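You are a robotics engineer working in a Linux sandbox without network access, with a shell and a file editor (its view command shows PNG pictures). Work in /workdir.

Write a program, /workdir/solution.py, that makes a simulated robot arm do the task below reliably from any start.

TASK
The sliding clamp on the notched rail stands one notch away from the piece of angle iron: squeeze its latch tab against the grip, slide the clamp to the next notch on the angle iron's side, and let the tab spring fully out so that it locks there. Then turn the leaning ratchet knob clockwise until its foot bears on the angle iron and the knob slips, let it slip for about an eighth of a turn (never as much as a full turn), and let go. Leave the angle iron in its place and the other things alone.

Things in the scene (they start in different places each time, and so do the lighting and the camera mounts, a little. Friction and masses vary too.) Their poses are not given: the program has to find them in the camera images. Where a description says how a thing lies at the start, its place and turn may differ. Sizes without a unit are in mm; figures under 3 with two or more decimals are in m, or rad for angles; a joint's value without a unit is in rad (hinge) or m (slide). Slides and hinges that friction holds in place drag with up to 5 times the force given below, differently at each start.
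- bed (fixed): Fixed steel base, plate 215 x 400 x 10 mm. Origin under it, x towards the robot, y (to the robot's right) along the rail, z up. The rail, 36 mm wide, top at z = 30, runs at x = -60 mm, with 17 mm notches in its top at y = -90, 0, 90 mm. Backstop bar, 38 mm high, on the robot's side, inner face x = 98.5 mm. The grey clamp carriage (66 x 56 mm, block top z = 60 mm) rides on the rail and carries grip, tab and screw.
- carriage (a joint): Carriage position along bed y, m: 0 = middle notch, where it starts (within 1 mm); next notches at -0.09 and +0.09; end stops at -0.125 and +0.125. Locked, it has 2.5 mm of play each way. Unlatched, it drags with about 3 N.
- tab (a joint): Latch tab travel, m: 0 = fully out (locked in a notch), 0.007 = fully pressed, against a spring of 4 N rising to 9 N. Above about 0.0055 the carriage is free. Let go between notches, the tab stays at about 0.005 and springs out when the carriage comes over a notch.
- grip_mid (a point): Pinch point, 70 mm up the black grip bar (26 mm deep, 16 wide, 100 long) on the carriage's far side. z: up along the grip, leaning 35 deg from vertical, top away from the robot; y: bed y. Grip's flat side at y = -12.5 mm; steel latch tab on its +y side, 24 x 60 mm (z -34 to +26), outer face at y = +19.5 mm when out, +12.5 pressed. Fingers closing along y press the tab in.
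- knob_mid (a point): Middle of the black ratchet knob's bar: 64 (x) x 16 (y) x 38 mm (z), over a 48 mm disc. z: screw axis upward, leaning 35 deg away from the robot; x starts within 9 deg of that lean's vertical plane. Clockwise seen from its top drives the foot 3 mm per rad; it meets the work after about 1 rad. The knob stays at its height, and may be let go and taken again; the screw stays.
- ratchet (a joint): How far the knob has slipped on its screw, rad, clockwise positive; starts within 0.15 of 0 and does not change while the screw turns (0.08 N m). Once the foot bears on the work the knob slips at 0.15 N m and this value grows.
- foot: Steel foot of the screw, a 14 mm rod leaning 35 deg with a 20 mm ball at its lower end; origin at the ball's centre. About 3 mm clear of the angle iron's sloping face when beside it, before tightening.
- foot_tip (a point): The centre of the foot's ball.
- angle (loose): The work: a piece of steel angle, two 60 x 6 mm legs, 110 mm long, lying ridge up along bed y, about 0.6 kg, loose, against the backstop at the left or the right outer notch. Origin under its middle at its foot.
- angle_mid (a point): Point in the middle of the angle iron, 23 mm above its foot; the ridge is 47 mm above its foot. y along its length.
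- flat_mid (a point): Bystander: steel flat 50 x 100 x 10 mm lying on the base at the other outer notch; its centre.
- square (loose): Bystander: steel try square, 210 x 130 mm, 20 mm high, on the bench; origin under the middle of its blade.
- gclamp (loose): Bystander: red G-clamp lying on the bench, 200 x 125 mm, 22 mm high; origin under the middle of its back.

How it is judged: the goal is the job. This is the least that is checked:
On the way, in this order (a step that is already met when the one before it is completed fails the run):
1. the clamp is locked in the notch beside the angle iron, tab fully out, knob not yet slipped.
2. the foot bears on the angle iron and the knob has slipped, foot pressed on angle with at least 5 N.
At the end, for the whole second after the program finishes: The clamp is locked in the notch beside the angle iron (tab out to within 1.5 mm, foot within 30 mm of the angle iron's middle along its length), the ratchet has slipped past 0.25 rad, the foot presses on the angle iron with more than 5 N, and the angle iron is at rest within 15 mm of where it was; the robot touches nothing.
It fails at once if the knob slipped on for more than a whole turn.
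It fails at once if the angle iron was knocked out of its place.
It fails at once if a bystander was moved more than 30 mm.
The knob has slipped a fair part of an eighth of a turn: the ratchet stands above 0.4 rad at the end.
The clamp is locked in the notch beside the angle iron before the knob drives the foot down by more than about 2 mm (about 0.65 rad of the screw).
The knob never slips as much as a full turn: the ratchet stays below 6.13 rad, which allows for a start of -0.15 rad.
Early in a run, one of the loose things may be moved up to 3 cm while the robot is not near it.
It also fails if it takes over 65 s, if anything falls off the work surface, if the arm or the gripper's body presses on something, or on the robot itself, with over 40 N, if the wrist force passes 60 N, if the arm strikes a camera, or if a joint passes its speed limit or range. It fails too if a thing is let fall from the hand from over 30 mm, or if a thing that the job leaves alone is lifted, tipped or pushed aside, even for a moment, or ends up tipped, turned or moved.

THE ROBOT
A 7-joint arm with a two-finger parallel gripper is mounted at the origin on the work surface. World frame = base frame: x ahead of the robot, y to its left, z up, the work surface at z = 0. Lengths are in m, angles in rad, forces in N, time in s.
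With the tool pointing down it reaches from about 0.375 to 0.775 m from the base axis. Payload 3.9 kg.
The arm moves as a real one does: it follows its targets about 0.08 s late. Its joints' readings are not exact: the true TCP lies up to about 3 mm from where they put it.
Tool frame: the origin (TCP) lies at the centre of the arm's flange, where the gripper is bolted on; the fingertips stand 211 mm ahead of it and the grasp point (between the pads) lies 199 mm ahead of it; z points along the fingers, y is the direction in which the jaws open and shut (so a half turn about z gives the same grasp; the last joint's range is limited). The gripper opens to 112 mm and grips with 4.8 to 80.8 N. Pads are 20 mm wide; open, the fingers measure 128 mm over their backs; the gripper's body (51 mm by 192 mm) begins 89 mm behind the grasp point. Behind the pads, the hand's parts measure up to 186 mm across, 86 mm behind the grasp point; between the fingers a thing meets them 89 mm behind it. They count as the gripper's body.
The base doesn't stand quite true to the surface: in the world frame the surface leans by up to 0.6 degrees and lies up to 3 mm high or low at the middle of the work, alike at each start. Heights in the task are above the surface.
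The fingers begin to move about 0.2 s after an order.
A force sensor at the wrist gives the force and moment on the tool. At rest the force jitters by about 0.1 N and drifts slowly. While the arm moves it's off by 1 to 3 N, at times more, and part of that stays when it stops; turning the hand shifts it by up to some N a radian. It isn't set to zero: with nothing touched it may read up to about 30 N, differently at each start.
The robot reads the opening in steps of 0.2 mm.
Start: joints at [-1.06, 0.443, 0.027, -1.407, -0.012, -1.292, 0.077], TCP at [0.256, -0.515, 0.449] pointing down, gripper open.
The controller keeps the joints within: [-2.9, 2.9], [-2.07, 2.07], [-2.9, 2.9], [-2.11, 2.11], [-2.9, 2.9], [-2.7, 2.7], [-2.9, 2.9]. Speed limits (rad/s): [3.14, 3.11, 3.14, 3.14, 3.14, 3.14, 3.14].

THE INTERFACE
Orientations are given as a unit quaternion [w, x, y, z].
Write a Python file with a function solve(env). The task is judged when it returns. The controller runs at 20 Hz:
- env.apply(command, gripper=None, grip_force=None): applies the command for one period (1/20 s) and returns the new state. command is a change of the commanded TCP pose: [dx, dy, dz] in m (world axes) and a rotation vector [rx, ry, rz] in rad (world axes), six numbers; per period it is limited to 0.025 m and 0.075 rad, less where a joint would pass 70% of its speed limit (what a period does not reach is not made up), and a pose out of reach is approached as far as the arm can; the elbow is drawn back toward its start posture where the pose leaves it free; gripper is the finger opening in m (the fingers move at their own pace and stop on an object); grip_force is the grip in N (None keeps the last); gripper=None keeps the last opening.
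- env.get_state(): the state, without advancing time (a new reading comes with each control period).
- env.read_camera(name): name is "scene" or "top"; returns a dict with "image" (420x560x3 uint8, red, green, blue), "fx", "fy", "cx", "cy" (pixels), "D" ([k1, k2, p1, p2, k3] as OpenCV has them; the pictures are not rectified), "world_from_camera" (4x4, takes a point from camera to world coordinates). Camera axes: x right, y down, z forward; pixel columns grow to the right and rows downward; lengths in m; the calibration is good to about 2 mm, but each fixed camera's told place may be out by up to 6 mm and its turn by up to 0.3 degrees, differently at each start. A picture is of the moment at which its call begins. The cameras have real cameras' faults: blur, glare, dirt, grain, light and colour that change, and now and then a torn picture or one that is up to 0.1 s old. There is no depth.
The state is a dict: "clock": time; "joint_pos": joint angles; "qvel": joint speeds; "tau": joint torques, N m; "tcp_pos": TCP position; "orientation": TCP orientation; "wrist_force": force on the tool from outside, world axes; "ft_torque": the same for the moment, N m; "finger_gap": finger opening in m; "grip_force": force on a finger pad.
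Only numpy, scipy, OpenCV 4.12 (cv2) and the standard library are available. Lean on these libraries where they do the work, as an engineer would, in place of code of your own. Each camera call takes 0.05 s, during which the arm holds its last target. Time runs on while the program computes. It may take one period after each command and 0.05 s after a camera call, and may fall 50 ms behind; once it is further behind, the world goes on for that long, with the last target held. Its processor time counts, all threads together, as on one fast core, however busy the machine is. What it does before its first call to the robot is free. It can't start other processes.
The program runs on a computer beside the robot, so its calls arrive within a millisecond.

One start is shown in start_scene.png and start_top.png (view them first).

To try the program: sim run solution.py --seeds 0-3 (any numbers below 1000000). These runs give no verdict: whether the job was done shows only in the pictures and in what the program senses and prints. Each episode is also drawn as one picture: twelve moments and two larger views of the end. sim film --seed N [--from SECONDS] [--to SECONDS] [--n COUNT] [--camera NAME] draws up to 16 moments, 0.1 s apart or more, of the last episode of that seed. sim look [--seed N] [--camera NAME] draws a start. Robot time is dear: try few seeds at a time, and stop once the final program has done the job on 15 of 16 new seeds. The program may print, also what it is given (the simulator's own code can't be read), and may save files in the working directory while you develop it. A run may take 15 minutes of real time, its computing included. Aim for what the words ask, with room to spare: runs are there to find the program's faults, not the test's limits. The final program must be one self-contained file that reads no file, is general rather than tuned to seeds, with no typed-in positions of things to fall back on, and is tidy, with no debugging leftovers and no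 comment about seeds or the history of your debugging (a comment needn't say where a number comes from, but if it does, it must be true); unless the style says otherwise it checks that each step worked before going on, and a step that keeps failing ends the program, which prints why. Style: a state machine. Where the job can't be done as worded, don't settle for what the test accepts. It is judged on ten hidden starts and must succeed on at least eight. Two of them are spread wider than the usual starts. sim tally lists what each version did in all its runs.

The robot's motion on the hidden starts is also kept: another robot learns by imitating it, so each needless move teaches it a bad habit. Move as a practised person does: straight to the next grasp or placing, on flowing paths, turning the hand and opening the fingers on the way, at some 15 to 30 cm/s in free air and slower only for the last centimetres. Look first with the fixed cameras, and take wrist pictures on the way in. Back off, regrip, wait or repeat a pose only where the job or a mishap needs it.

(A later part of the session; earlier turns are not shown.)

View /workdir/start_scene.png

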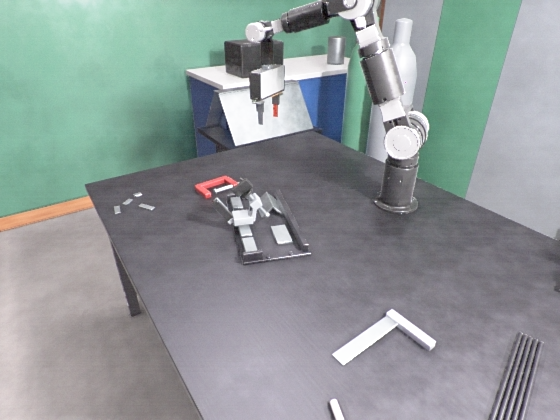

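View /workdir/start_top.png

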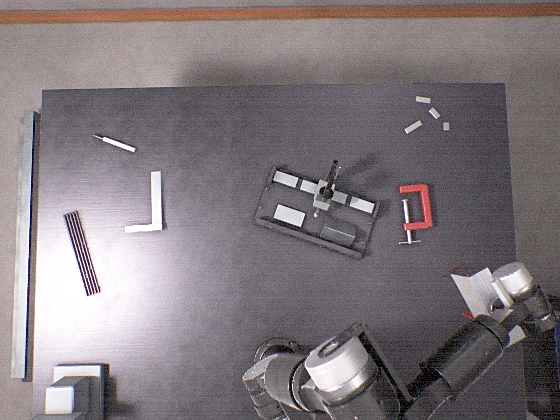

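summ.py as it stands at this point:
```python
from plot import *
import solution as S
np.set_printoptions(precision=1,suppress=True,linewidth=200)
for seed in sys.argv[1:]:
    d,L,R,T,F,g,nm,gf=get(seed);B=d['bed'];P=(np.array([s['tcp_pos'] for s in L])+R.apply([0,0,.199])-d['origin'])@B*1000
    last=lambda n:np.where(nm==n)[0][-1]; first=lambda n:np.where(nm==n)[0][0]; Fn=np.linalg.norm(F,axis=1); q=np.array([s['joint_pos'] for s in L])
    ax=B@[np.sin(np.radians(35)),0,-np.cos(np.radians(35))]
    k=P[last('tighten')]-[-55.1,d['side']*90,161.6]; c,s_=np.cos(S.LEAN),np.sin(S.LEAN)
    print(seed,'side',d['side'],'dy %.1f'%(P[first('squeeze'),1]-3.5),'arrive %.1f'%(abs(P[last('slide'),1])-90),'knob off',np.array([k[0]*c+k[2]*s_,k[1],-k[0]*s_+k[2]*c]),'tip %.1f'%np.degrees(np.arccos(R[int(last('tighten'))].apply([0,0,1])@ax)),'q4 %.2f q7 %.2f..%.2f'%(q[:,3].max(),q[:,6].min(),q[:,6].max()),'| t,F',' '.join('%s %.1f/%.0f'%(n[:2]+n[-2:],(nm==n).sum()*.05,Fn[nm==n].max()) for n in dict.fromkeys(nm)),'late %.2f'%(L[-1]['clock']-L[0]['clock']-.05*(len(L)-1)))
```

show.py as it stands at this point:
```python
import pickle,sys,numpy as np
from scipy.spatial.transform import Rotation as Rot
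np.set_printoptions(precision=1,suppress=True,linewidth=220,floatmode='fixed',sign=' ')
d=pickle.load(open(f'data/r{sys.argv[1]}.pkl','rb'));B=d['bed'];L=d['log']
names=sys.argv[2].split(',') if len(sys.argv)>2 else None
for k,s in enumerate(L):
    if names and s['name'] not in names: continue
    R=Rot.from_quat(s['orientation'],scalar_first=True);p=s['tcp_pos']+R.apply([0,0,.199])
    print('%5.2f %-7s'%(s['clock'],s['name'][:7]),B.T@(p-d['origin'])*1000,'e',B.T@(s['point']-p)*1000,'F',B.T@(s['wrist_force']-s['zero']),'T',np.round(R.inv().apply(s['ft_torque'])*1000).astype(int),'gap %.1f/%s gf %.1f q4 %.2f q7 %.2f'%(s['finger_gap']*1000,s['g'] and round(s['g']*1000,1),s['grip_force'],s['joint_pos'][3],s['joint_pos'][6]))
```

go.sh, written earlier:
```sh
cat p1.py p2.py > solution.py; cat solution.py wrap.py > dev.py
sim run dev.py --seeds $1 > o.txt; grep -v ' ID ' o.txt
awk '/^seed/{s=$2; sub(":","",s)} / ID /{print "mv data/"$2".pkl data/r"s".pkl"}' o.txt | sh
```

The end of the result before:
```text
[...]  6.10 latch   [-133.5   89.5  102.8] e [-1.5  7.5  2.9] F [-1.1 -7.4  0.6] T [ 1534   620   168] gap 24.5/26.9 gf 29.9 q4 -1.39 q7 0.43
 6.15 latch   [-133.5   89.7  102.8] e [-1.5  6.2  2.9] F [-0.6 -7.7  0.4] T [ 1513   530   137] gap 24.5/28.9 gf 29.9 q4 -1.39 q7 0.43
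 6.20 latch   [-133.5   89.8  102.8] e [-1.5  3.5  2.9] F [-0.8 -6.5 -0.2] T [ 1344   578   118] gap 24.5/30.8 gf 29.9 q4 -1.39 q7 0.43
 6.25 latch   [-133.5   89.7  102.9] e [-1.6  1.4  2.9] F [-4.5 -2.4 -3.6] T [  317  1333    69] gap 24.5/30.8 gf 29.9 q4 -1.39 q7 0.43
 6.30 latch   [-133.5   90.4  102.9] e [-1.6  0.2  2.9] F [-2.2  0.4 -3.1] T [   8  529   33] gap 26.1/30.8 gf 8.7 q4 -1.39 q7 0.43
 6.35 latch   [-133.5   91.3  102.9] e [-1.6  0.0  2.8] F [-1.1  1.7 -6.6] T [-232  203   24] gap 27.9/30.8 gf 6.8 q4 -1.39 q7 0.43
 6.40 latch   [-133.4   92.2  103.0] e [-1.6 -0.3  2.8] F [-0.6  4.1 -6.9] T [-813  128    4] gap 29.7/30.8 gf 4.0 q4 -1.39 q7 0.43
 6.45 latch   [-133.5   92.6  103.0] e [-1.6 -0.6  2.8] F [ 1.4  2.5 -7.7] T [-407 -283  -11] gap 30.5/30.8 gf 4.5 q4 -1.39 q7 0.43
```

```bash
cd /workdir; sed -n '1,45p;150,600p' solution.py; awk 'length>120' solution.py; python3 -m pyflakes solution.py 2>&1 | head
```

```text
"""Move the sliding clamp to the notch beside the angle iron and tighten its ratchet knob.

The fixed cameras find the rail and the angle iron's side.  They leave several
millimetres of doubt, which touch removes: the first finger to meet the grip tells
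where the notches are, and the first to meet the knob tells where the screw is.
The knob is held by its ends, which leaves the last joint room for the whole turn in
one stroke, and the wrist moment tells when it begins to slip.
Units are m, rad, N and s.
"""
from collections import Counter
from enum import Enum, auto

import cv2
import numpy as np
from scipy.ndimage import gaussian_filter1d, map_coordinates
from scipy.optimize import least_squares
from scipy.spatial.transform import Rotation

UP = np.array([0.0, 0.0, 1.0])

# The fixture, in the bed's frame with the carriage in the middle notch.
RAIL_X, RAIL_Z, RAIL_WIDTH, RAIL_END = -0.060, 0.030, 0.036, 0.180
NOTCH_PITCH, NOTCH_WIDTH = 0.090, 0.017
CARRIAGE_HIDES = 0.038                      # rail out of sight to either side of the middle
FLAT_X, FLAT_Z, FLAT_SIZE = 0.055, 0.020, (0.050, 0.100)
GRIP_MID = np.array([-0.133, 0.0, 0.103])
KNOB_MID = np.array([-0.054, 0.0, 0.160])
LEAN = np.radians(35)
GRIP_FLAT_Y = -0.0125
WIDTH_TAB_OUT, WIDTH_TAB_IN = 0.032, 0.025  # grip and tab together
KNOB_LENGTH = 0.064


class Failure(Exception):
    """A step did not work and cannot be mended."""


def unit(v):
    return v / np.linalg.norm(v)


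def yawed(angle):
    return Rotation.from_rotvec(angle * UP)


def survey(top, scene):
    """The bed's origin and yaw and the angle iron's side (+1 or -1 along bed y), or None if in doubt."""
    mid_reach = np.array([0.575, 0.0, RAIL_Z])
    _, pose = search_rail(top, mid_reach, np.pi + np.radians(np.arange(-72, 73, 4)), 0.27, 0.006)
    score, pose = search_rail(top, np.r_[pose[:2], RAIL_Z], pose[2] + np.radians(np.arange(-3, 4)), 0.012, 0.002)
    pose, miss = fit_rail(top, pose)
    if score < 0.5 or miss > 0.7:
        return None
    sightings = [(top, pose)]
    second_score, second = search_rail(scene, np.r_[pose[:2], RAIL_Z], [pose[2]], 0.024, 0.002)
    second, second_miss = fit_rail(scene, second)
    if second_score > 0.3 and second_miss < 0.8 and abs(second[2] - pose[2]) < np.radians(1.5):
        sightings.append((scene, second))

    flat_right = sum(flat_score(view, p, 1) - flat_score(view, p, -1) for view, p in sightings)
    if abs(flat_right) < 0.15:
        return None

    # A slanting view is less sure along its line of sight.
    weights = []
    for view, p in sightings:
        slant = (p[:2] - view.eye[:2]) / (view.eye[2] - RAIL_Z)
        weights.append(np.linalg.inv(np.eye(2) + np.outer(slant, slant)))
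    middle = np.linalg.solve(sum(weights), sum(w @ p[:2] for w, (_, p) in zip(weights, sightings)))
    yaw = np.average([p[2] for _, p in sightings], weights=[np.trace(w) for w in weights])
    return np.r_[middle, 0] - yawed(yaw).apply([RAIL_X, 0, 0]), yaw, -np.sign(flat_right)


# ---------------------------------------------------------------- arm

DT = 0.05
TOOL_LENGTH = 0.199                         # flange to grasp point
WRIST_LENGTH = TOOL_LENGTH + 0.141          # wrist centre to grasp point
SHOULDER = np.array([0.0, 0.0, 0.277])
EASY_REACH = 0.836                          # shoulder to wrist centre; the straight arm measures 0.853
LAST_JOINT_LIMIT = 2.85
FULL_GAP = 0.112
FINGER_DELAY = 0.2
FEEL_SPEED = 0.04                           # rate of closing while the fingers feel for a thing
TOUCH = 0.3                                 # pad force that counts as a touch
BUMP = 15.0                                 # wrist force that stops a move in free air
STRAIN = 35.0                               # wrist force that stops a move with a thing in hand


def ramp(t, duration, ease):
    """Progress from 0 to 1: smooth start and stop of `ease` seconds each, steady in between."""
    def run_up(s):
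        s = max(s, 0.0)
        return s - ease / 2 if s > ease else (s - ease / np.pi * np.sin(np.pi * s / ease)) / 2
    t = min(t, duration)
    return (run_up(t) - run_up(t - duration + ease)) / (duration - ease)


def ticks(duration):
    return DT * np.arange(1, np.ceil(duration / DT - 1e-6) + 1)


def within_reach(point, hand):
    """The orientation `hand`, tipped towards the shoulder as far as the arm's reach to `point` needs."""
    arm, back = point - SHOULDER, -hand.apply(UP)
    span = np.linalg.norm(arm)
    least = np.arccos(np.clip((EASY_REACH ** 2 - span ** 2 - WRIST_LENGTH ** 2) / (2 * span * WRIST_LENGTH), -1, 1))
    short, blend = least - np.arccos(back @ arm / span), 0.03
    tip = short if short > blend else max(short + blend, 0.0) ** 2 / (4 * blend)
    return Rotation.from_rotvec(tip * unit(np.cross(arm, back))) * hand


def orientation(state):
    return Rotation.from_quat(state["orientation"], scalar_first=True)


class MomentZero:
    """What the wrist's moment reads with nothing touched, fitted to readings taken in free air.

    In the hand's axes it is a constant, plus the moments of the hand's weight and of the
    force reading's own zero, each on a lever fixed in the hand.
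    """

    NOISE = np.array([0.04, 0.04, 0.008])
    SPREAD = np.array([0.01, 0.01, 0.01, 0.007, 0.007, 1.0, 0.02, 0.02, 0.02])

    def __init__(self, states):
        self.force = np.mean([s["wrist_force"] for s in states], axis=0)
        hands = Rotation.from_quat([s["orientation"] for s in states], scalar_first=True)
        moments = hands.inv().apply([s["ft_torque"] for s in states])
        rows = (self.terms(hands) / self.NOISE[:, None]).reshape(-1, 9)
        self.levers = np.linalg.lstsq(np.vstack([rows, np.diag(1 / self.SPREAD)]),
                                      np.r_[(moments / self.NOISE).ravel(), np.zeros(9)], rcond=None)[0]

    def terms(self, hands):
        loads = [hands.inv().apply(load).reshape(-1, 1, 3) for load in (-UP, self.force)]
        levers = [np.cross(np.eye(3), load).transpose(0, 2, 1) for load in loads]
        return np.concatenate([np.broadcast_to(np.eye(3), levers[0].shape), *levers], axis=2)

    def __call__(self, hand):
        return hand.apply(self.terms(hand)[0] @ self.levers)


class Arm:
    """Commands and readings in terms of the grasp point between the pads."""

    def __init__(self, env):
        self.env, self.state = env, env.get_state()
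        self.point, self.hand = self.place, orientation(self.state)
        self.tipped, self.order = self.hand, self.gap
        self.free_states = [self.state]

    @property
    def place(self):
        return self.state["tcp_pos"] + orientation(self.state).apply(TOOL_LENGTH * UP)

    @property
    def zero(self):
        return np.mean([s["wrist_force"] for s in self.free_states[-12:]], axis=0)

    @property
    def force(self):
        return self.state["wrist_force"] - self.zero

    @property
    def gap(self):
        return self.state["finger_gap"]

    @property
    def pad_force(self):
        return self.state["grip_force"]

    def step(self, point=None, hand=None, gap=None, grip=None):
        point = self.point if point is None else point
        hand = self.hand if hand is None else hand
        self.order = self.order if gap is None else gap
        tipped = within_reach(point, hand)
        move = point - self.point - TOOL_LENGTH * (tipped.apply(UP) - self.tipped.apply(UP))
        self.state = self.env.apply(np.r_[move, (tipped * self.tipped.inv()).as_rotvec()], self.order, grip)
        self.point, self.hand, self.tipped = point, hand, tipped

    def note_if_free(self):
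        if self.pad_force < TOUCH and np.linalg.norm(self.force) < 3:
            self.free_states.append(self.state)

    def glide(self, legs, gap, turn=None, close_early=None, limit=BUMP):
        """Follow overlapping straight legs (shift, start, duration, ease); False if something is hit.

        `turn` is (orientation, start, duration).  With `close_early` the fingers start
        closing that many seconds before the hand arrives.
        """
        start, first = self.point, self.hand
        last, turn_start, turn_time = turn or (first, 0.0, DT)
        swing = (last * first.inv()).as_rotvec()
        end = max(begin + duration for _, begin, duration, _ in legs)
        close_at = np.inf if close_early is None else end - close_early - FINGER_DELAY
        for t in ticks(end):
            point = start + sum(shift * ramp(t - begin, duration, ease) for shift, begin, duration, ease in legs)
            hand = Rotation.from_rotvec(swing * ramp(t - turn_start, turn_time, 0.3 * turn_time)) * first
            self.step(point, hand, gap - FEEL_SPEED * max(t - close_at, 0.0))
            if np.linalg.norm(self.force) > limit:
                return False
            self.note_if_free()
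        return True

    def close_centred(self, width, final_width, grip):
        """Close on a thing `width` wide that yields to `final_width` on the hand's +y side.

        The first pad to touch tells where the thing is, and the hand moves over while the
        other closes in.  Returns the thing's middle, or None if nothing is felt.
        """
        jaw = self.tipped.apply([0, 1, 0])
        for _ in ticks(3.0):
            before, place = self.state, self.place
            self.step(gap=max(self.order - FEEL_SPEED * DT, 0.0), grip=grip)
            if self.pad_force > TOUCH:
                break
            if self.gap < final_width - 0.004:
                return None
            self.note_if_free()
        else:
            return None
        pushed = np.sign(np.cross(self.tipped.apply(UP), jaw) @ (self.state["ft_torque"] - before["ft_torque"]))
        gap = (before["finger_gap"] + self.gap) / 2
        middle = place + pushed * max(gap - width, 0.0) / 2 * jaw

        start = self.point
        shift = (middle - start) @ jaw + (final_width - width) / 2
        time = max(0.2, (gap - final_width) / FEEL_SPEED - DT)
        for t in ticks(time + 0.6):
            self.step(start + shift * ramp(t + DT, time, 0.1) * jaw,
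                      gap=max(self.order - FEEL_SPEED * DT, final_width - 0.006))
            if self.pad_force > 0.8 * grip and t > time - DT:
                break
        return middle

    def open(self, gap):
        """Open until the pads are free; False if they do not come free."""
        for _ in ticks(1.5):
            self.step(gap=gap)
            if self.pad_force < TOUCH or self.gap > gap - 0.003:
                return True
        return False


# ---------------------------------------------------------------- the job

SQUEEZE_FORCE = 30.0
KNOB_FORCE = 25.0
GRIP_GAP, KNOB_GAP = 0.078, 0.100           # openings that allow for the cameras' doubt
HOP = 0.052                                 # rise that lifts the fingertips over grip and knob
NOTCH_SEARCH = (0.0, 0.0035, -0.0035, 0.007, -0.007)
TURN_SPEED, TURN_ACCELERATION = 1.0, 3.0
FREE_TURN = 1.0                             # turn before the foot can bear on the work
SLIP = np.pi / 4
TRIES = 3


def slip_onset(angles, torques):
    """The angle at which the knob began to slip, or None if the torque has not risen yet.

    The torque is level while the screw runs down, climbs while the foot bears and is level
    again once the knob slips.  That shape is fitted, with a little drift allowed.
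    """
    angles, torques = np.array(angles), np.array(torques)
    if len(angles) < 8 or angles[-1] < FREE_TURN + 0.05:
        return None
    choices = np.meshgrid(np.arange(FREE_TURN, angles[-1], 0.04), np.arange(0.06, 1.0, 0.04))
    begin, width = (choice.ravel() for choice in choices)
    shapes = np.clip((angles - begin[:, None]) / width[:, None], 0, 1)
    drift = np.column_stack([np.ones_like(angles), angles])
    rest = np.eye(len(angles)) - drift @ np.linalg.solve(drift.T @ drift + np.diag([0, 2.0]), drift.T)
    bare = shapes @ rest
    overlap = bare @ torques
    rise = overlap / np.sum(bare * shapes, axis=1)
    best = np.argmax(np.where(rise > 0.4 * width, rise * overlap, 0.0))
    return begin[best] + width[best] if rise[best] > max(0.04, 0.4 * width[best]) else None


class State(Enum):
    LOOK = auto()
    REACH_GRIP = auto()
    STAND_BACK = auto()
    SQUEEZE = auto()
    SLIDE = auto()
    LATCH = auto()
    SQUEEZE_AGAIN = auto()
    REACH_KNOB = auto()
    TAKE_KNOB = auto()
    TIGHTEN = auto()
    LET_GO = auto()
    DONE = auto()


class Job:
    """The state machine: each state's method does its step, checks it and returns the next state."""

    def __init__(self, env):
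        self.env, self.arm = env, Arm(env)
        self.home = self.arm.point
        self.setbacks = Counter()
        self.origin = self.bed = self.side = None
        self.rail = self.screw = None       # directions: along the rail, up the screw

    def run(self):
        steps = {State.LOOK: self.look,
                 State.REACH_GRIP: self.reach_grip,
                 State.STAND_BACK: self.stand_back,
                 State.SQUEEZE: self.squeeze,
                 State.SLIDE: self.slide,
                 State.LATCH: self.latch,
                 State.SQUEEZE_AGAIN: self.squeeze_again,
                 State.REACH_KNOB: self.reach_knob,
                 State.TAKE_KNOB: self.take_knob,
                 State.TIGHTEN: self.tighten,
                 State.LET_GO: self.let_go}
        state = State.LOOK
        while state is not State.DONE:
            state = steps[state]()

    def setback(self, state, why, tries=TRIES):
        """Count a failed try of `state`, and give up when there have been too many."""
        self.setbacks[state] += 1
        if self.setbacks[state] >= tries:
            raise Failure(f"{why} ({tries} tries)")
        print(f"Trying again: {why}")

    def on_bed(self, local):
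        return self.origin + self.bed.apply(local)

    def along_rail(self, point):
        return (point - self.origin) @ self.rail

    def opening(self, state, gap):
        """`gap`, widened after each failed try of `state`."""
        return min(gap + 0.02 * self.setbacks[state], FULL_GAP)

    def look(self):
        shots = [[self.env.read_camera(name) for name in ("top", "scene")] for _ in range(3)]
        found = survey(*[View(series) for series in zip(*shots)])
        if found is None:
            self.setback(State.LOOK, "the cameras do not show the rail and the angle iron's side", tries=8)
            return State.LOOK
        self.origin, yaw, self.side = found
        self.bed = yawed(yaw)
        self.rail = self.bed.apply([0, 1, 0])
        self.screw = self.bed.apply([-np.sin(LEAN), 0, np.cos(LEAN)])
        return State.REACH_GRIP

    def reach_grip(self):
        """Cross above the knob and come down with a finger on either side of grip and tab."""
        arm = self.arm
        way = self.on_bed(GRIP_MID + [0, GRIP_FLAT_Y + WIDTH_TAB_OUT / 2, 0]) - arm.point
        across, down = way * [1, 1, 0], way * UP
        upright = self.bed * Rotation.from_rotvec([0, np.pi, 0])
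        time = max(np.linalg.norm(across) / 0.28 + 0.8, (upright * arm.hand.inv()).magnitude() / 0.9 + 0.3)
        legs = [(across, 0, time, 0.8), (down, time - 0.75, 1.5, 0.7)]
        gap = self.opening(State.REACH_GRIP, GRIP_GAP)
        if arm.glide(legs, gap, (upright, 0, time - 0.3), close_early=0.45):
            return State.SQUEEZE
        arm.glide([((self.home - arm.point) * UP, 0, 1.0, 0.5)], gap, limit=np.inf)
        self.setback(State.REACH_GRIP, "the hand hit something on its way to the grip")
        return State.REACH_GRIP

    def stand_back(self):
        """Return to where the arm does not hide the bed, for a new look."""
        way = self.home - self.arm.point
        legs = [(way * UP, 0, 1.2, 0.6), (way * [1, 1, 0], 0.8, np.linalg.norm(way) / 0.28 + 0.8, 0.8)]
        if not self.arm.glide(legs, FULL_GAP):
            raise Failure("the hand hit something while standing back")
        return State.LOOK

    def tab_pressed(self):
        return abs(self.arm.gap - WIDTH_TAB_IN) < 0.0015 and self.arm.pad_force > SQUEEZE_FORCE / 2

    def squeeze(self):
        middle = self.arm.close_centred(WIDTH_TAB_OUT, WIDTH_TAB_IN, SQUEEZE_FORCE)
        if middle is None:
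            self.setback(State.STAND_BACK, "the fingers found no grip where the cameras saw it")
            return State.STAND_BACK
        self.origin = self.origin + (self.along_rail(middle) - GRIP_FLAT_Y - WIDTH_TAB_OUT / 2) * self.rail
        if self.tab_pressed():
            return State.SLIDE
        self.setback(State.SQUEEZE, "the tab is not pressed in")
        return State.SQUEEZE_AGAIN

    def squeeze_again(self):
        arm = self.arm
        start = arm.point
        shift = min(WIDTH_TAB_IN - arm.gap, 0.0) / 2 * self.rail
        for t in ticks(1.0):
            arm.step(start + shift * ramp(t, 0.3, 0.1), gap=WIDTH_TAB_IN - 0.006, grip=1.5 * SQUEEZE_FORCE)
            if t > 0.3 and self.tab_pressed():
                return State.SLIDE
        self.setback(State.SQUEEZE, "the tab is not pressed in")
        return State.SQUEEZE_AGAIN

    def slide(self):
        """Carry the clamp to the notch, yielding across the rail and leading by what the drag holds back."""
        arm = self.arm
        goal = self.side * NOTCH_PITCH + NOTCH_SEARCH[self.setbacks[State.LATCH]]
        start = arm.point
        heading = np.sign(goal - self.along_rail(arm.place))
        way = goal - self.along_rail(start)
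        time = 0.5 + abs(way) / 0.13
        give, lead = np.zeros(3), 0.0
        ordered = [self.along_rail(start)] * 2
        for t in ticks(time + 2.5):
            arm.step(start + give + (way * ramp(t, time, time / 2.5) + lead) * self.rail)
            ordered.append(self.along_rail(arm.point))
            force, here = arm.force, self.along_rail(arm.place)
            if np.linalg.norm(force) > STRAIN:
                break
            if t > time - DT and heading * (goal - here) < 0.0008:
                return State.LATCH
            give += 0.0005 * DT * (force - (force @ self.rail) * self.rail)
            lead += 0.25 * (ordered[-3] - here - lead)      # a free arm is two periods behind its orders
        arm.glide([(arm.place - arm.point, 0, 0.3, 0.1)], arm.order, limit=np.inf)
        self.setback(State.SLIDE, "the clamp does not slide to the notch")
        return State.SQUEEZE_AGAIN

    def latch(self):
        """Ease the fingers apart.  The tab is out if it follows them and still presses on both pads."""
        arm = self.arm
        start, give = arm.point, 0.0
        strain = self.along_rail(arm.place) - self.along_rail(start)
        travel = WIDTH_TAB_OUT - WIDTH_TAB_IN - 0.0012
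        for t in ticks(1.5):
            shift = 0.8 * strain * ramp(t, 0.2, 0.05) + travel / 2 * ramp(t - 0.1, 0.2, 0.05)
            arm.step(start + (shift + give) * self.rail, gap=WIDTH_TAB_IN + travel * min(t / 0.15, 1))
            push = arm.force @ self.rail
            give += 0.0015 * DT * push
            if arm.gap > WIDTH_TAB_OUT - 0.002:
                if arm.pad_force - abs(push) / 2 > 1.5:
                    return State.REACH_KNOB
                if arm.pad_force < TOUCH:
                    break
        self.setback(State.LATCH, "the tab does not spring out at the notch", tries=len(NOTCH_SEARCH))
        return State.SQUEEZE_AGAIN

    def reach_knob(self):
        """Hop over to the knob, leaning the hand and turning it a quarter turn back on the way."""
        arm = self.arm
        knob = self.on_bed(KNOB_MID + [0, self.side * NOTCH_PITCH, 0]) + 0.002 * self.screw
        hand = self.bed * Rotation.from_rotvec([0, np.pi - LEAN, 0]) * yawed(-np.pi / 2)
        rise = HOP * self.screw
        legs = [(rise, 0, 0.7, 0.35), (knob - arm.point, 0.3, 1.4, 0.6), (-rise, 1.45, 0.85, 0.4)]
        gap = self.opening(State.REACH_KNOB, KNOB_GAP)
        if arm.open(gap) and arm.glide(legs, gap, (hand, 0.15, 1.8), close_early=0.3):
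            return State.TAKE_KNOB
        arm.glide([(0.01 * self.screw, 0, 0.3, 0.15)], arm.order, limit=np.inf)
        self.setback(State.REACH_KNOB, "the hand hit something on its way to the knob")
        return State.REACH_KNOB

    def knob_held(self):
        return -0.002 < self.arm.gap - KNOB_LENGTH < 0.007 and self.arm.pad_force > KNOB_FORCE / 2

    def take_knob(self):
        self.arm.close_centred(KNOB_LENGTH + 0.001, KNOB_LENGTH + 0.001, KNOB_FORCE)
        if self.knob_held():
            return State.TIGHTEN
        self.arm.open(FULL_GAP)
        self.setback(State.REACH_KNOB, "the knob is not between the pads")
        return State.REACH_KNOB

    def tighten(self):
        """Turn clockwise, yielding to side forces, until the knob has slipped an eighth of a turn."""
        arm = self.arm
        moment_zero, first = MomentZero(arm.free_states), arm.hand
        room = LAST_JOINT_LIMIT - arm.state["joint_pos"][6]
        angles, torques = [], []
        turned = speed = 0.0
        onset = None
        while (left := (room if onset is None else min(onset + SLIP, room)) - turned) > 0.005:
            speed = min(speed + TURN_ACCELERATION * DT, TURN_SPEED, np.sqrt(1.5 * TURN_ACCELERATION * left))
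            turned += min(speed * DT, left)
            arm.step(arm.point + 0.001 * DT * arm.force, first * yawed(turned))
            if np.linalg.norm(arm.force) > STRAIN:
                raise Failure("the knob pulls the hand aside too hard")
            if not self.knob_held():
                raise Failure("the knob slid out of the pads")
            hand = orientation(arm.state)
            moment = arm.state["ft_torque"] - moment_zero(hand) - np.cross(hand.apply(TOOL_LENGTH * UP), arm.force)
            angle = turned + (hand * arm.tipped.inv()).as_rotvec() @ -self.screw
            if angle > 0.15:
                angles.append(angle)
                torques.append(moment @ self.screw)
                onset = slip_onset(angles, torques)
        if onset is None or turned - onset < 0.75 * SLIP:
            raise Failure("the wrist ran out of travel before the knob had slipped enough")
        print(f"The knob slipped {turned - onset:.2f} rad after {onset:.2f} rad of tightening.")
        return State.LET_GO

    def let_go(self):
        arm = self.arm
        if arm.open(KNOB_GAP) and arm.glide([(HOP * self.screw, 0, 0.8, 0.4)], KNOB_GAP):
```

```bash
cd /workdir; sed -i 's/np.linalg.norm(self.force) < 3:/np.linalg.norm(self.force) < 5:/' p2.py
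sed -i "s/^# The fixture, in the bed's frame with the carriage in the middle notch\./&  The rail's end and\n# the places of flat, grip and knob on the bed were measured in pictures./" p1.py; cat p1.py p2.py > solution.py; sim run solution.py --seeds 1000-1007
```

```text
seed 1000: ran (15.1 s)
  peaks (forces smoothed over 0.04 s; joint_speed as a share of its limit): {'wrist_N': 12.18, 'joint_speed': 0.38}
  printed:
    The knob slipped 0.78 rad after 1.70 rad of tightening.
seed 1001: ran (14.85 s)
  peaks (forces smoothed over 0.04 s; joint_speed as a share of its limit): {'wrist_N': 30.12, 'joint_speed': 0.37}
  printed:
    The knob slipped 0.78 rad after 1.74 rad of tightening.
seed 1002: ran (15.5 s)
  peaks (forces smoothed over 0.04 s; joint_speed as a share of its limit): {'wrist_N': 15.06, 'joint_speed': 0.36}
  printed:
    The knob slipped 0.79 rad after 1.78 rad of tightening.
seed 1003: ran (15.6 s)
  peaks (forces smoothed over 0.04 s; joint_speed as a share of its limit): {'wrist_N': 15.39, 'joint_speed': 0.39}
  printed:
    The knob slipped 0.79 rad after 1.58 rad of tightening.
seed 1004: ran (14.8 s)
  peaks (forces smoothed over 0.04 s; joint_speed as a share of its limit): {'wrist_N': 29.99, 'joint_speed': 0.37}
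  printed:
    The knob slipped 0.79 rad after 1.58 rad of tightening.
seed 1005: ran (15.55 s)
  peaks (forces smoothed over 0.04 s; joint_speed as a share of its limit): {'wrist_N': 16.72, 'joint_speed': 0.36}
  printed:
    The knob slipped 0.78 rad after 1.94 rad of tightening.
seed 1006: ran (15.3 s)
  peaks (forces smoothed over 0.04 s; joint_speed as a share of its limit): {'wrist_N': 15.36, 'joint_speed': 0.39}
  printed:
    The knob slipped 0.79 rad after 1.98 rad of tightening.
seed 1007: ran (14.95 s)
  peaks (forces smoothed over 0.04 s; joint_speed as a share of its limit): {'wrist_N': 21.75, 'joint_speed': 0.39}
  printed:
    The knob slipped 0.79 rad after 1.98 rad of tightening.
seed 1000 drawn, picture: /workdir/pics/film_36_1000.png
seed 1001 drawn, picture: /workdir/pics/film_36_1001.png
seed 1002 drawn, picture: /workdir/pics/film_36_1002.png
seed 1003 drawn, picture: /workdir/pics/film_36_1003.png
seed 1004 drawn, picture: /workdir/pics/film_36_1004.png
seed 1005 drawn, picture: /workdir/pics/film_36_1005.png
seed 1006 drawn, picture: /workdir/pics/film_36_1006.png
seed 1007 drawn, picture: /workdir/pics/film_36_1007.png
8 run
```

```bash
cd /workdir; cat > ends.py <<'E'
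import sys,glob,cv2,numpy as np
ims=[]
for s in sys.argv[1:]:
    f=sorted(glob.glob(f'pics/film_*_{s}.png'),key=lambda x:int(x.split('_')[1]))[-1]
    im=cv2.resize(cv2.imread(f)[675+130:675+350,600+180:600+440],(480,406),interpolation=cv2.INTER_CUBIC); im=(255*(im/255)**(np.log(.45)/np.log(im.mean()/255))).astype(np.uint8); cv2.putText(im,s,(5,20),0,.7,(0,255,255),2); ims.append(im)
cv2.imwrite('e.png',np.vstack([np.hstack(ims[k:k+4]) for k in range(0,len(ims),4)]))
E
python3 ends.py $(seq 1000 1007); sh go.sh 1001; python3 summ.py 1001; python3 show.py 1001 | awk '{l=$0; sub(/.* F \[/,"",l); sub(/\].*/,"",l); split(l,a," "); if (a[1]^2+a[2]^2+a[3]^2>200) print}'
```

View /workdir/e.png

```text
seed 1001: ran (14.95 s)
  peaks (forces smoothed over 0.04 s; joint_speed as a share of its limit): {'wrist_N': 30.12, 'joint_speed': 0.37}
  printed:
    The knob slipped 0.78 rad after 1.74 rad of tightening.
seed 1001 drawn, picture: /workdir/pics/film_37_1001.png
1 run
1001 side -1.0 dy -2.1 arrive -0.8 knob off [-1.  -2.4  1.3] tip 0.5 q4 -0.70 q7 -1.37..1.03 | t,F reip 3.2/3 sqze 0.9/4 slde 1.5/33 lach 0.6/13 reob 2.6/6 taob 0.7/22 tien 2.8/15 lego 1.1/16 late 0.00
 4.75 slide   [-132.7   -0.9  103.4] e [-0.0 -5.0 -0.5] F [  1.2  12.3 -11.4] T [-2722  -328  -172] gap 24.3/19.0 gf 30.0 q4 -1.43 q7 0.00
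 4.80 slide   [-132.7   -2.4  103.4] e [-0.0 -7.6 -0.7] F [  2.3  13.5 -14.0] T [-2785  -648  -266] gap 24.3/19.0 gf 29.9 q4 -1.43 q7 0.01
 4.85 slide   [-132.7   -5.7  103.4] e [ 0.0 -9.7 -1.0] F [  4.2  14.1 -10.1] T [-2687 -1206  -314] gap 24.3/19.0 gf 30.0 q4 -1.43 q7 0.01
 4.90 slide   [-132.7  -10.7  103.3] e [  0.1 -11.1  -1.3] F [  7.5  14.7   3.9] T [-2543 -1828  -347] gap 24.3/19.0 gf 30.0 q4 -1.43 q7 0.02
 4.95 slide   [-132.7  -16.9  103.2] e [  0.2 -11.8  -1.4] F [ 13.5  12.4  21.0] T [-2293 -2907  -383] gap 24.3/19.0 gf 30.1 q4 -1.43 q7 0.03
 5.00 slide   [-132.8  -23.5  103.1] e [  0.5 -12.0  -1.2] F [ 13.9  12.4  27.4] T [-2331 -3164  -277] gap 24.3/19.0 gf 30.1 q4 -1.43 q7 0.04
 5.05 slide   [-132.8  -30.5  103.2] e [  0.8 -11.9  -0.8] F [  8.5  12.9  18.3] T [-2394 -1950  -223] gap 24.3/19.0 gf 30.1 q4 -1.43 q7 0.05
 5.10 slide   [-132.7  -37.9  103.2] e [  1.1 -11.3  -0.1] F [  7.0  12.1  15.3] T [-2359 -1601  -203] gap 24.3/19.0 gf 30.1 q4 -1.44 q7 0.06
 5.15 slide   [-132.7  -45.1  103.2] e [  1.3 -10.7   0.3] F [  6.4  11.5  11.3] T [-2348 -1369  -188] gap 24.3/19.0 gf 30.0 q4 -1.44 q7 0.07
 5.20 slide   [-132.7  -52.1  103.2] e [  1.5 -10.1   0.7] F [  5.3  11.3   8.9] T [-2359 -1182  -159] gap 24.3/19.0 gf 30.0 q4 -1.44 q7 0.08
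 5.25 slide   [-132.7  -58.7  103.2] e [ 1.6 -9.7  1.0] F [  5.6  10.5   8.3] T [-2362 -1023  -142] gap 24.3/19.0 gf 30.0 q4 -1.44 q7 0.09
 5.30 slide   [-132.7  -65.0  103.2] e [ 1.7 -9.4  1.2] F [  4.9  12.1   6.9] T [-2357  -893  -131] gap 24.3/19.0 gf 30.0 q4 -1.44 q7 0.10
 9.65 take_kn [-56.7 -90.4 162.3] e [ 0.7  0.4 -1.3] F [  4.8   2.1 -21.8] T [-2122  -438   107] gap 64.5/59.0 gf 24.9 q4 -1.00 q7 -1.36
 9.70 take_kn [-56.8 -90.4 162.2] e [ 0.7  0.4 -1.2] F [  5.5   1.4 -14.6] T [-967 -351  117] gap 64.5/59.0 gf 24.9 q4 -1.00 q7 -1.37
 9.75 tighten [-56.8 -90.3 162.1] e [ 0.7  0.3 -1.2] F [  5.2   1.1 -13.8] T [-978 -329   13] gap 64.5/59.0 gf 24.9 q4 -1.00 q7 -1.37
12.70 let_go  [-56.6 -92.6 161.7] e [ 2.0  0.9 -2.3] F [-4.4  5.6 14.0] T [-294  665 -180] gap 64.5/100.0 gf 25.0 q4 -0.90 q7 0.97
```

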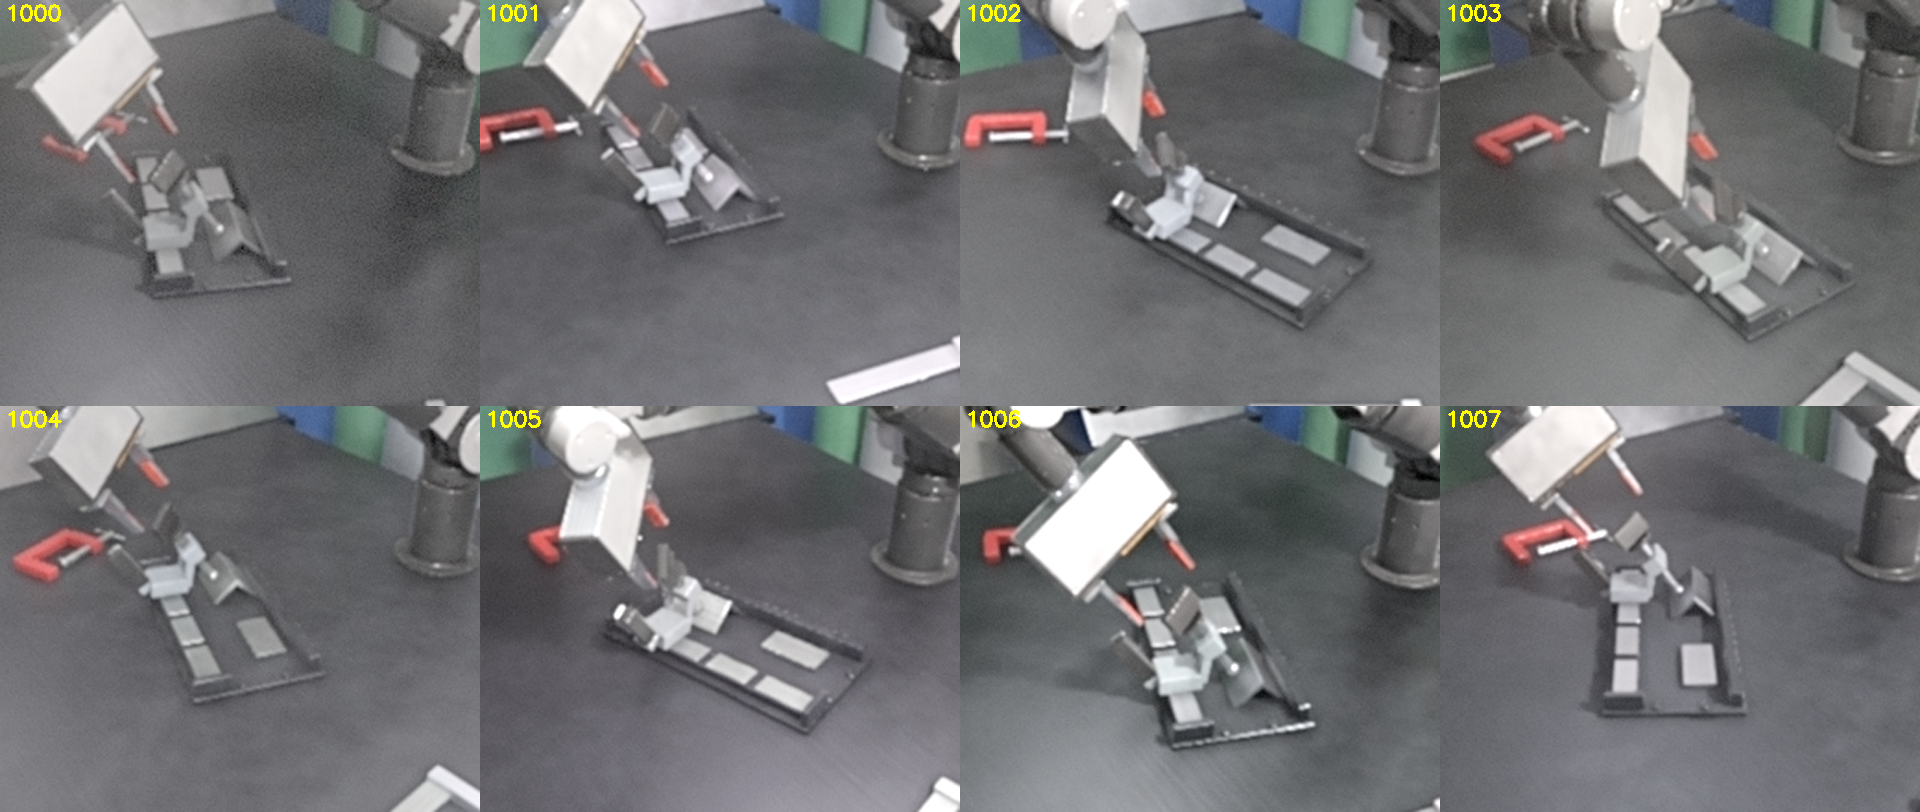

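```bash
cd /workdir; sed -i 's/^STRAIN = 35.0/STRAIN = 45.0/' p2.py; cat p1.py p2.py > solution.py; sim run solution.py --seeds 2000-2007 | grep -v -e drawn -e printed: | sed 's/(forces.*limit)//'; python3 ends.py $(seq 2000 2007)
```

View /workdir/e.png

```text
seed 2000: ran (15.5 s)
  peaks : {'wrist_N': 28.57, 'joint_speed': 0.37}
    The knob slipped 0.78 rad after 1.90 rad of tightening.
seed 2001: ran (15.55 s)
  peaks : {'wrist_N': 14.0, 'joint_speed': 0.38}
    The knob slipped 0.79 rad after 1.98 rad of tightening.
seed 2002: ran (16.35 s)
  peaks : {'wrist_N': 16.99, 'joint_speed': 0.38}
    The knob slipped 0.78 rad after 2.10 rad of tightening.
seed 2003: ran (15.0 s)
  peaks : {'wrist_N': 17.88, 'joint_speed': 0.37}
    The knob slipped 0.79 rad after 1.58 rad of tightening.
seed 2004: ran (15.55 s)
  peaks : {'wrist_N': 11.63, 'joint_speed': 0.37}
    The knob slipped 0.78 rad after 1.54 rad of tightening.
seed 2005: ran (15.85 s)
  peaks : {'wrist_N': 15.9, 'joint_speed': 0.38}
    The knob slipped 0.78 rad after 1.70 rad of tightening.
seed 2006: ran (15.45 s)
  peaks : {'wrist_N': 23.18, 'joint_speed': 0.38}
    The knob slipped 0.79 rad after 1.78 rad of tightening.
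seed 2007: ran (15.1 s)
  peaks : {'wrist_N': 24.67, 'joint_speed': 0.37}
    The knob slipped 0.78 rad after 1.66 rad of tightening.
8 run
```

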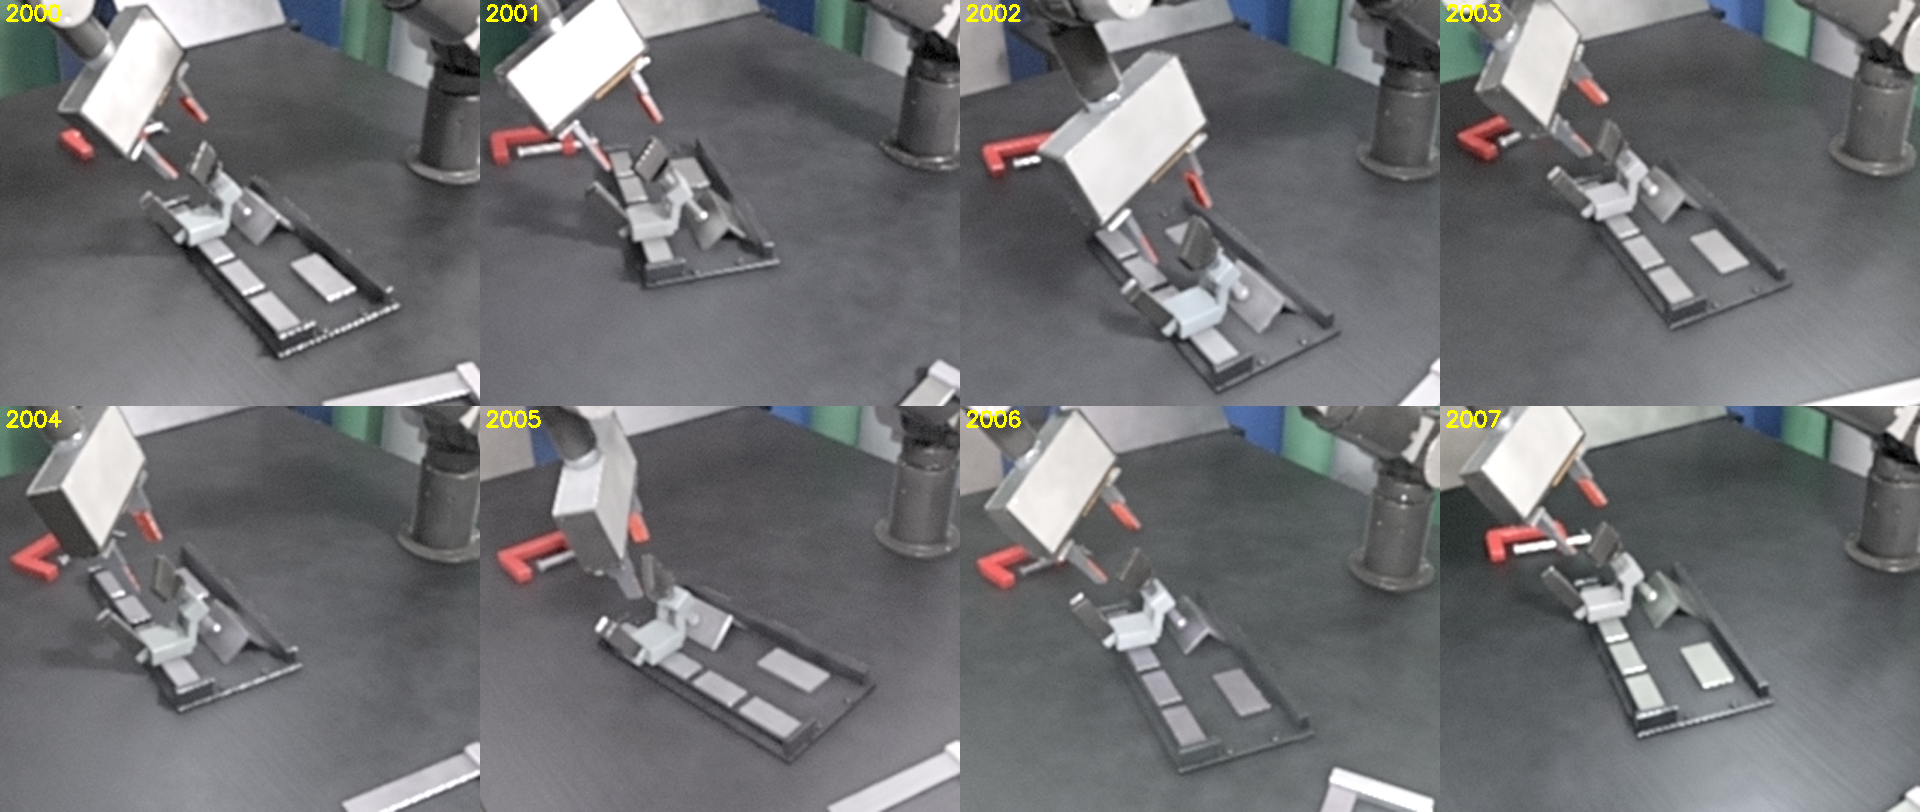

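```bash
cd /workdir; sim run solution.py --seeds 2008-2015 | grep -v -e drawn -e printed: | sed 's/(forces.*limit)//'; python3 ends.py $(seq 2008 2015); sim tally | tail -20
```

View /workdir/e.png

```text
seed 2008: ran (14.85 s)
  peaks : {'wrist_N': 16.25, 'joint_speed': 0.4}
    The knob slipped 0.79 rad after 1.58 rad of tightening.
seed 2009: ran (15.85 s)
  peaks : {'wrist_N': 26.53, 'joint_speed': 0.37}
    The knob slipped 0.79 rad after 1.82 rad of tightening.
seed 2010: ran (15.75 s)
  peaks : {'wrist_N': 17.34, 'joint_speed': 0.36}
    The knob slipped 0.78 rad after 2.06 rad of tightening.
seed 2011: ran (15.05 s)
  peaks : {'wrist_N': 12.98, 'joint_speed': 0.36}
    The knob slipped 0.78 rad after 1.86 rad of tightening.
seed 2012: ran (15.35 s)
  peaks : {'wrist_N': 18.06, 'joint_speed': 0.38}
    The knob slipped 0.78 rad after 1.66 rad of tightening.
seed 2013: ran (15.9 s)
  peaks : {'wrist_N': 25.5, 'joint_speed': 0.37}
    The knob slipped 0.78 rad after 1.74 rad of tightening.
seed 2014: ran (15.15 s)
  peaks : {'wrist_N': 14.88, 'joint_speed': 0.37}
    The knob slipped 0.78 rad after 1.70 rad of tightening.
seed 2015: ran (14.75 s)
  peaks : {'wrist_N': 13.64, 'joint_speed': 0.37}
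    The knob slipped 0.78 rad after 1.74 rad of tightening.
8 run
versions 1-1: 2 runs
version 2, cap.py: 14 runs, on seeds 2-15; peak wrist force 0 N, highest fall 0 mm, largest shift of a thing to be left alone 0 mm
version 3, ex.py: 1 runs, on seeds 3; peak wrist force 2 N, highest fall 0 mm, largest shift of a thing to be left alone 0 mm
version 4, dev.py: 1 runs, on seeds 2; peak wrist force 18 N, highest fall 0 mm, largest shift of a thing to be left alone 1 mm
version 5, dev.py: 2 runs, on seeds 2,13; peak wrist force 21 N, highest fall 0 mm, largest shift of a thing to be left alone 1 mm
version 6, dev.py: 4 runs, on seeds 8-9,11-12; peak wrist force 18 N, highest fall 0 mm, largest shift of a thing to be left alone 1 mm
version 7, dev.py: 1 runs, on seeds 8; peak wrist force 19 N, highest fall 0 mm, largest shift of a thing to be left alone 1 mm
version 8, dev.py: 1 runs, on seeds 12; peak wrist force 21 N, highest fall 0 mm, largest shift of a thing to be left alone 1 mm
version 9, dev.py: 1 runs, on seeds 11; peak wrist force 65 N, highest fall 0 mm, largest shift of a thing to be left alone 0 mm
version 10, dev.py: 1 runs, on seeds 11; peak wrist force 20 N, highest fall 0 mm, largest shift of a thing to be left alone 1 mm
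version 11, solution.py: 8 runs, on seeds 1000-1007; peak wrist force 30 N, highest fall 0 mm, largest shift of a thing to be left alone 1 mm
version 12, dev.py: 1 runs, on seeds 1001; peak wrist force 30 N, highest fall 0 mm, largest shift of a thing to be left alone 1 mm
version 13, solution.py as it stands: 16 runs, on seeds 2000-2015; peak wrist force 29 N, highest fall 0 mm, largest shift of a thing to be left alone 1 mm
```

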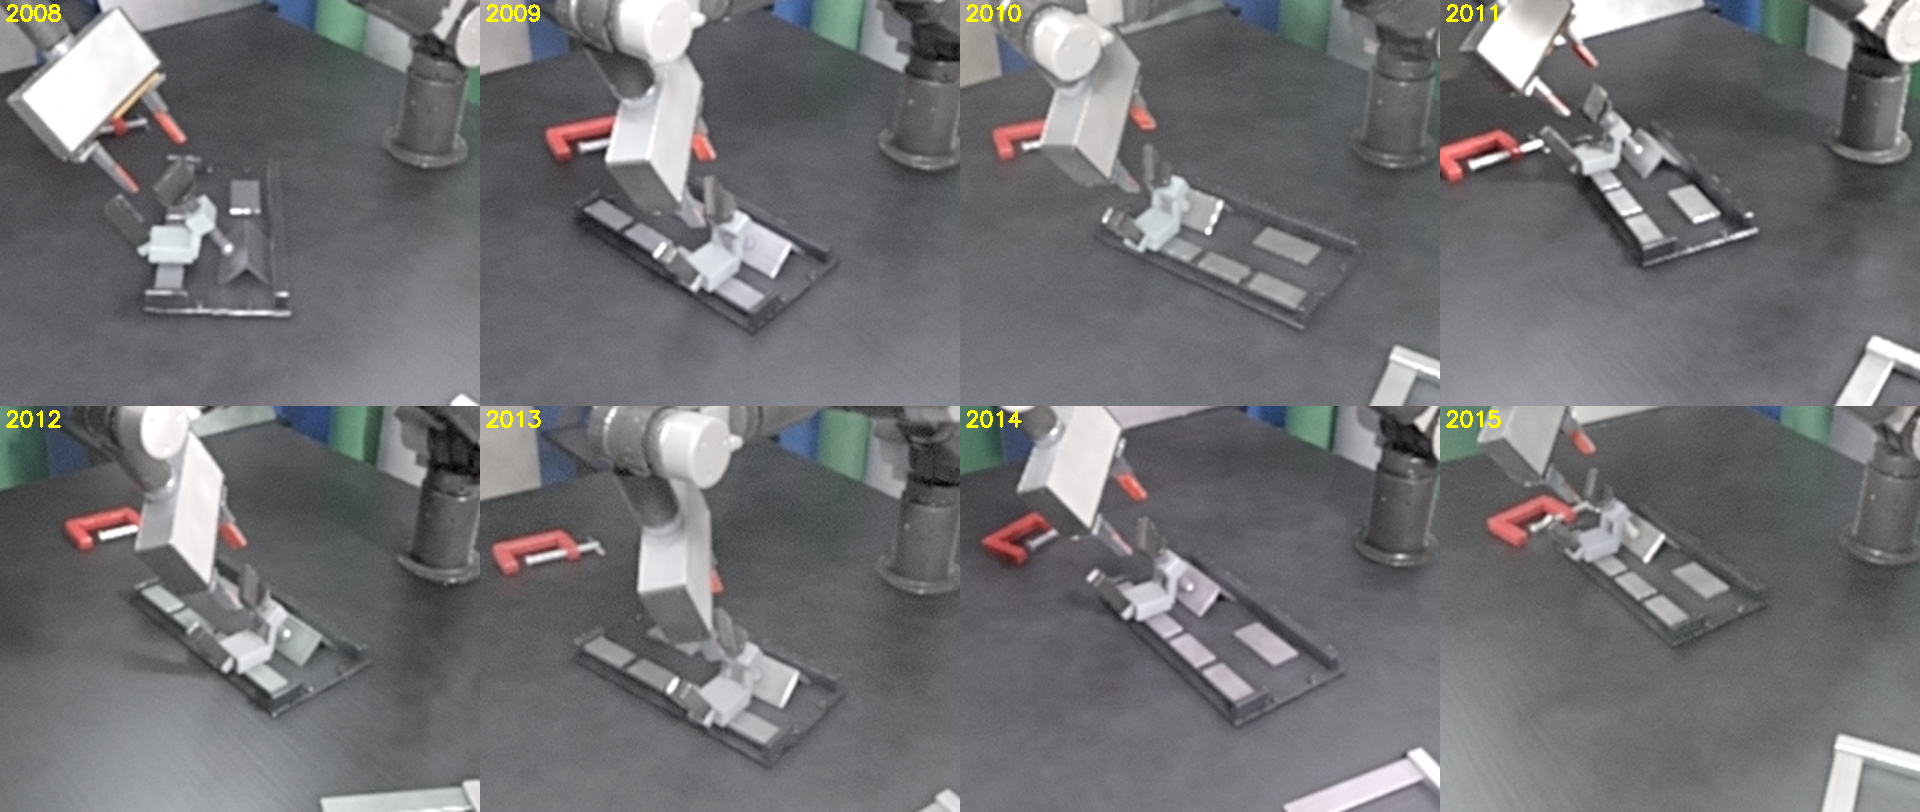

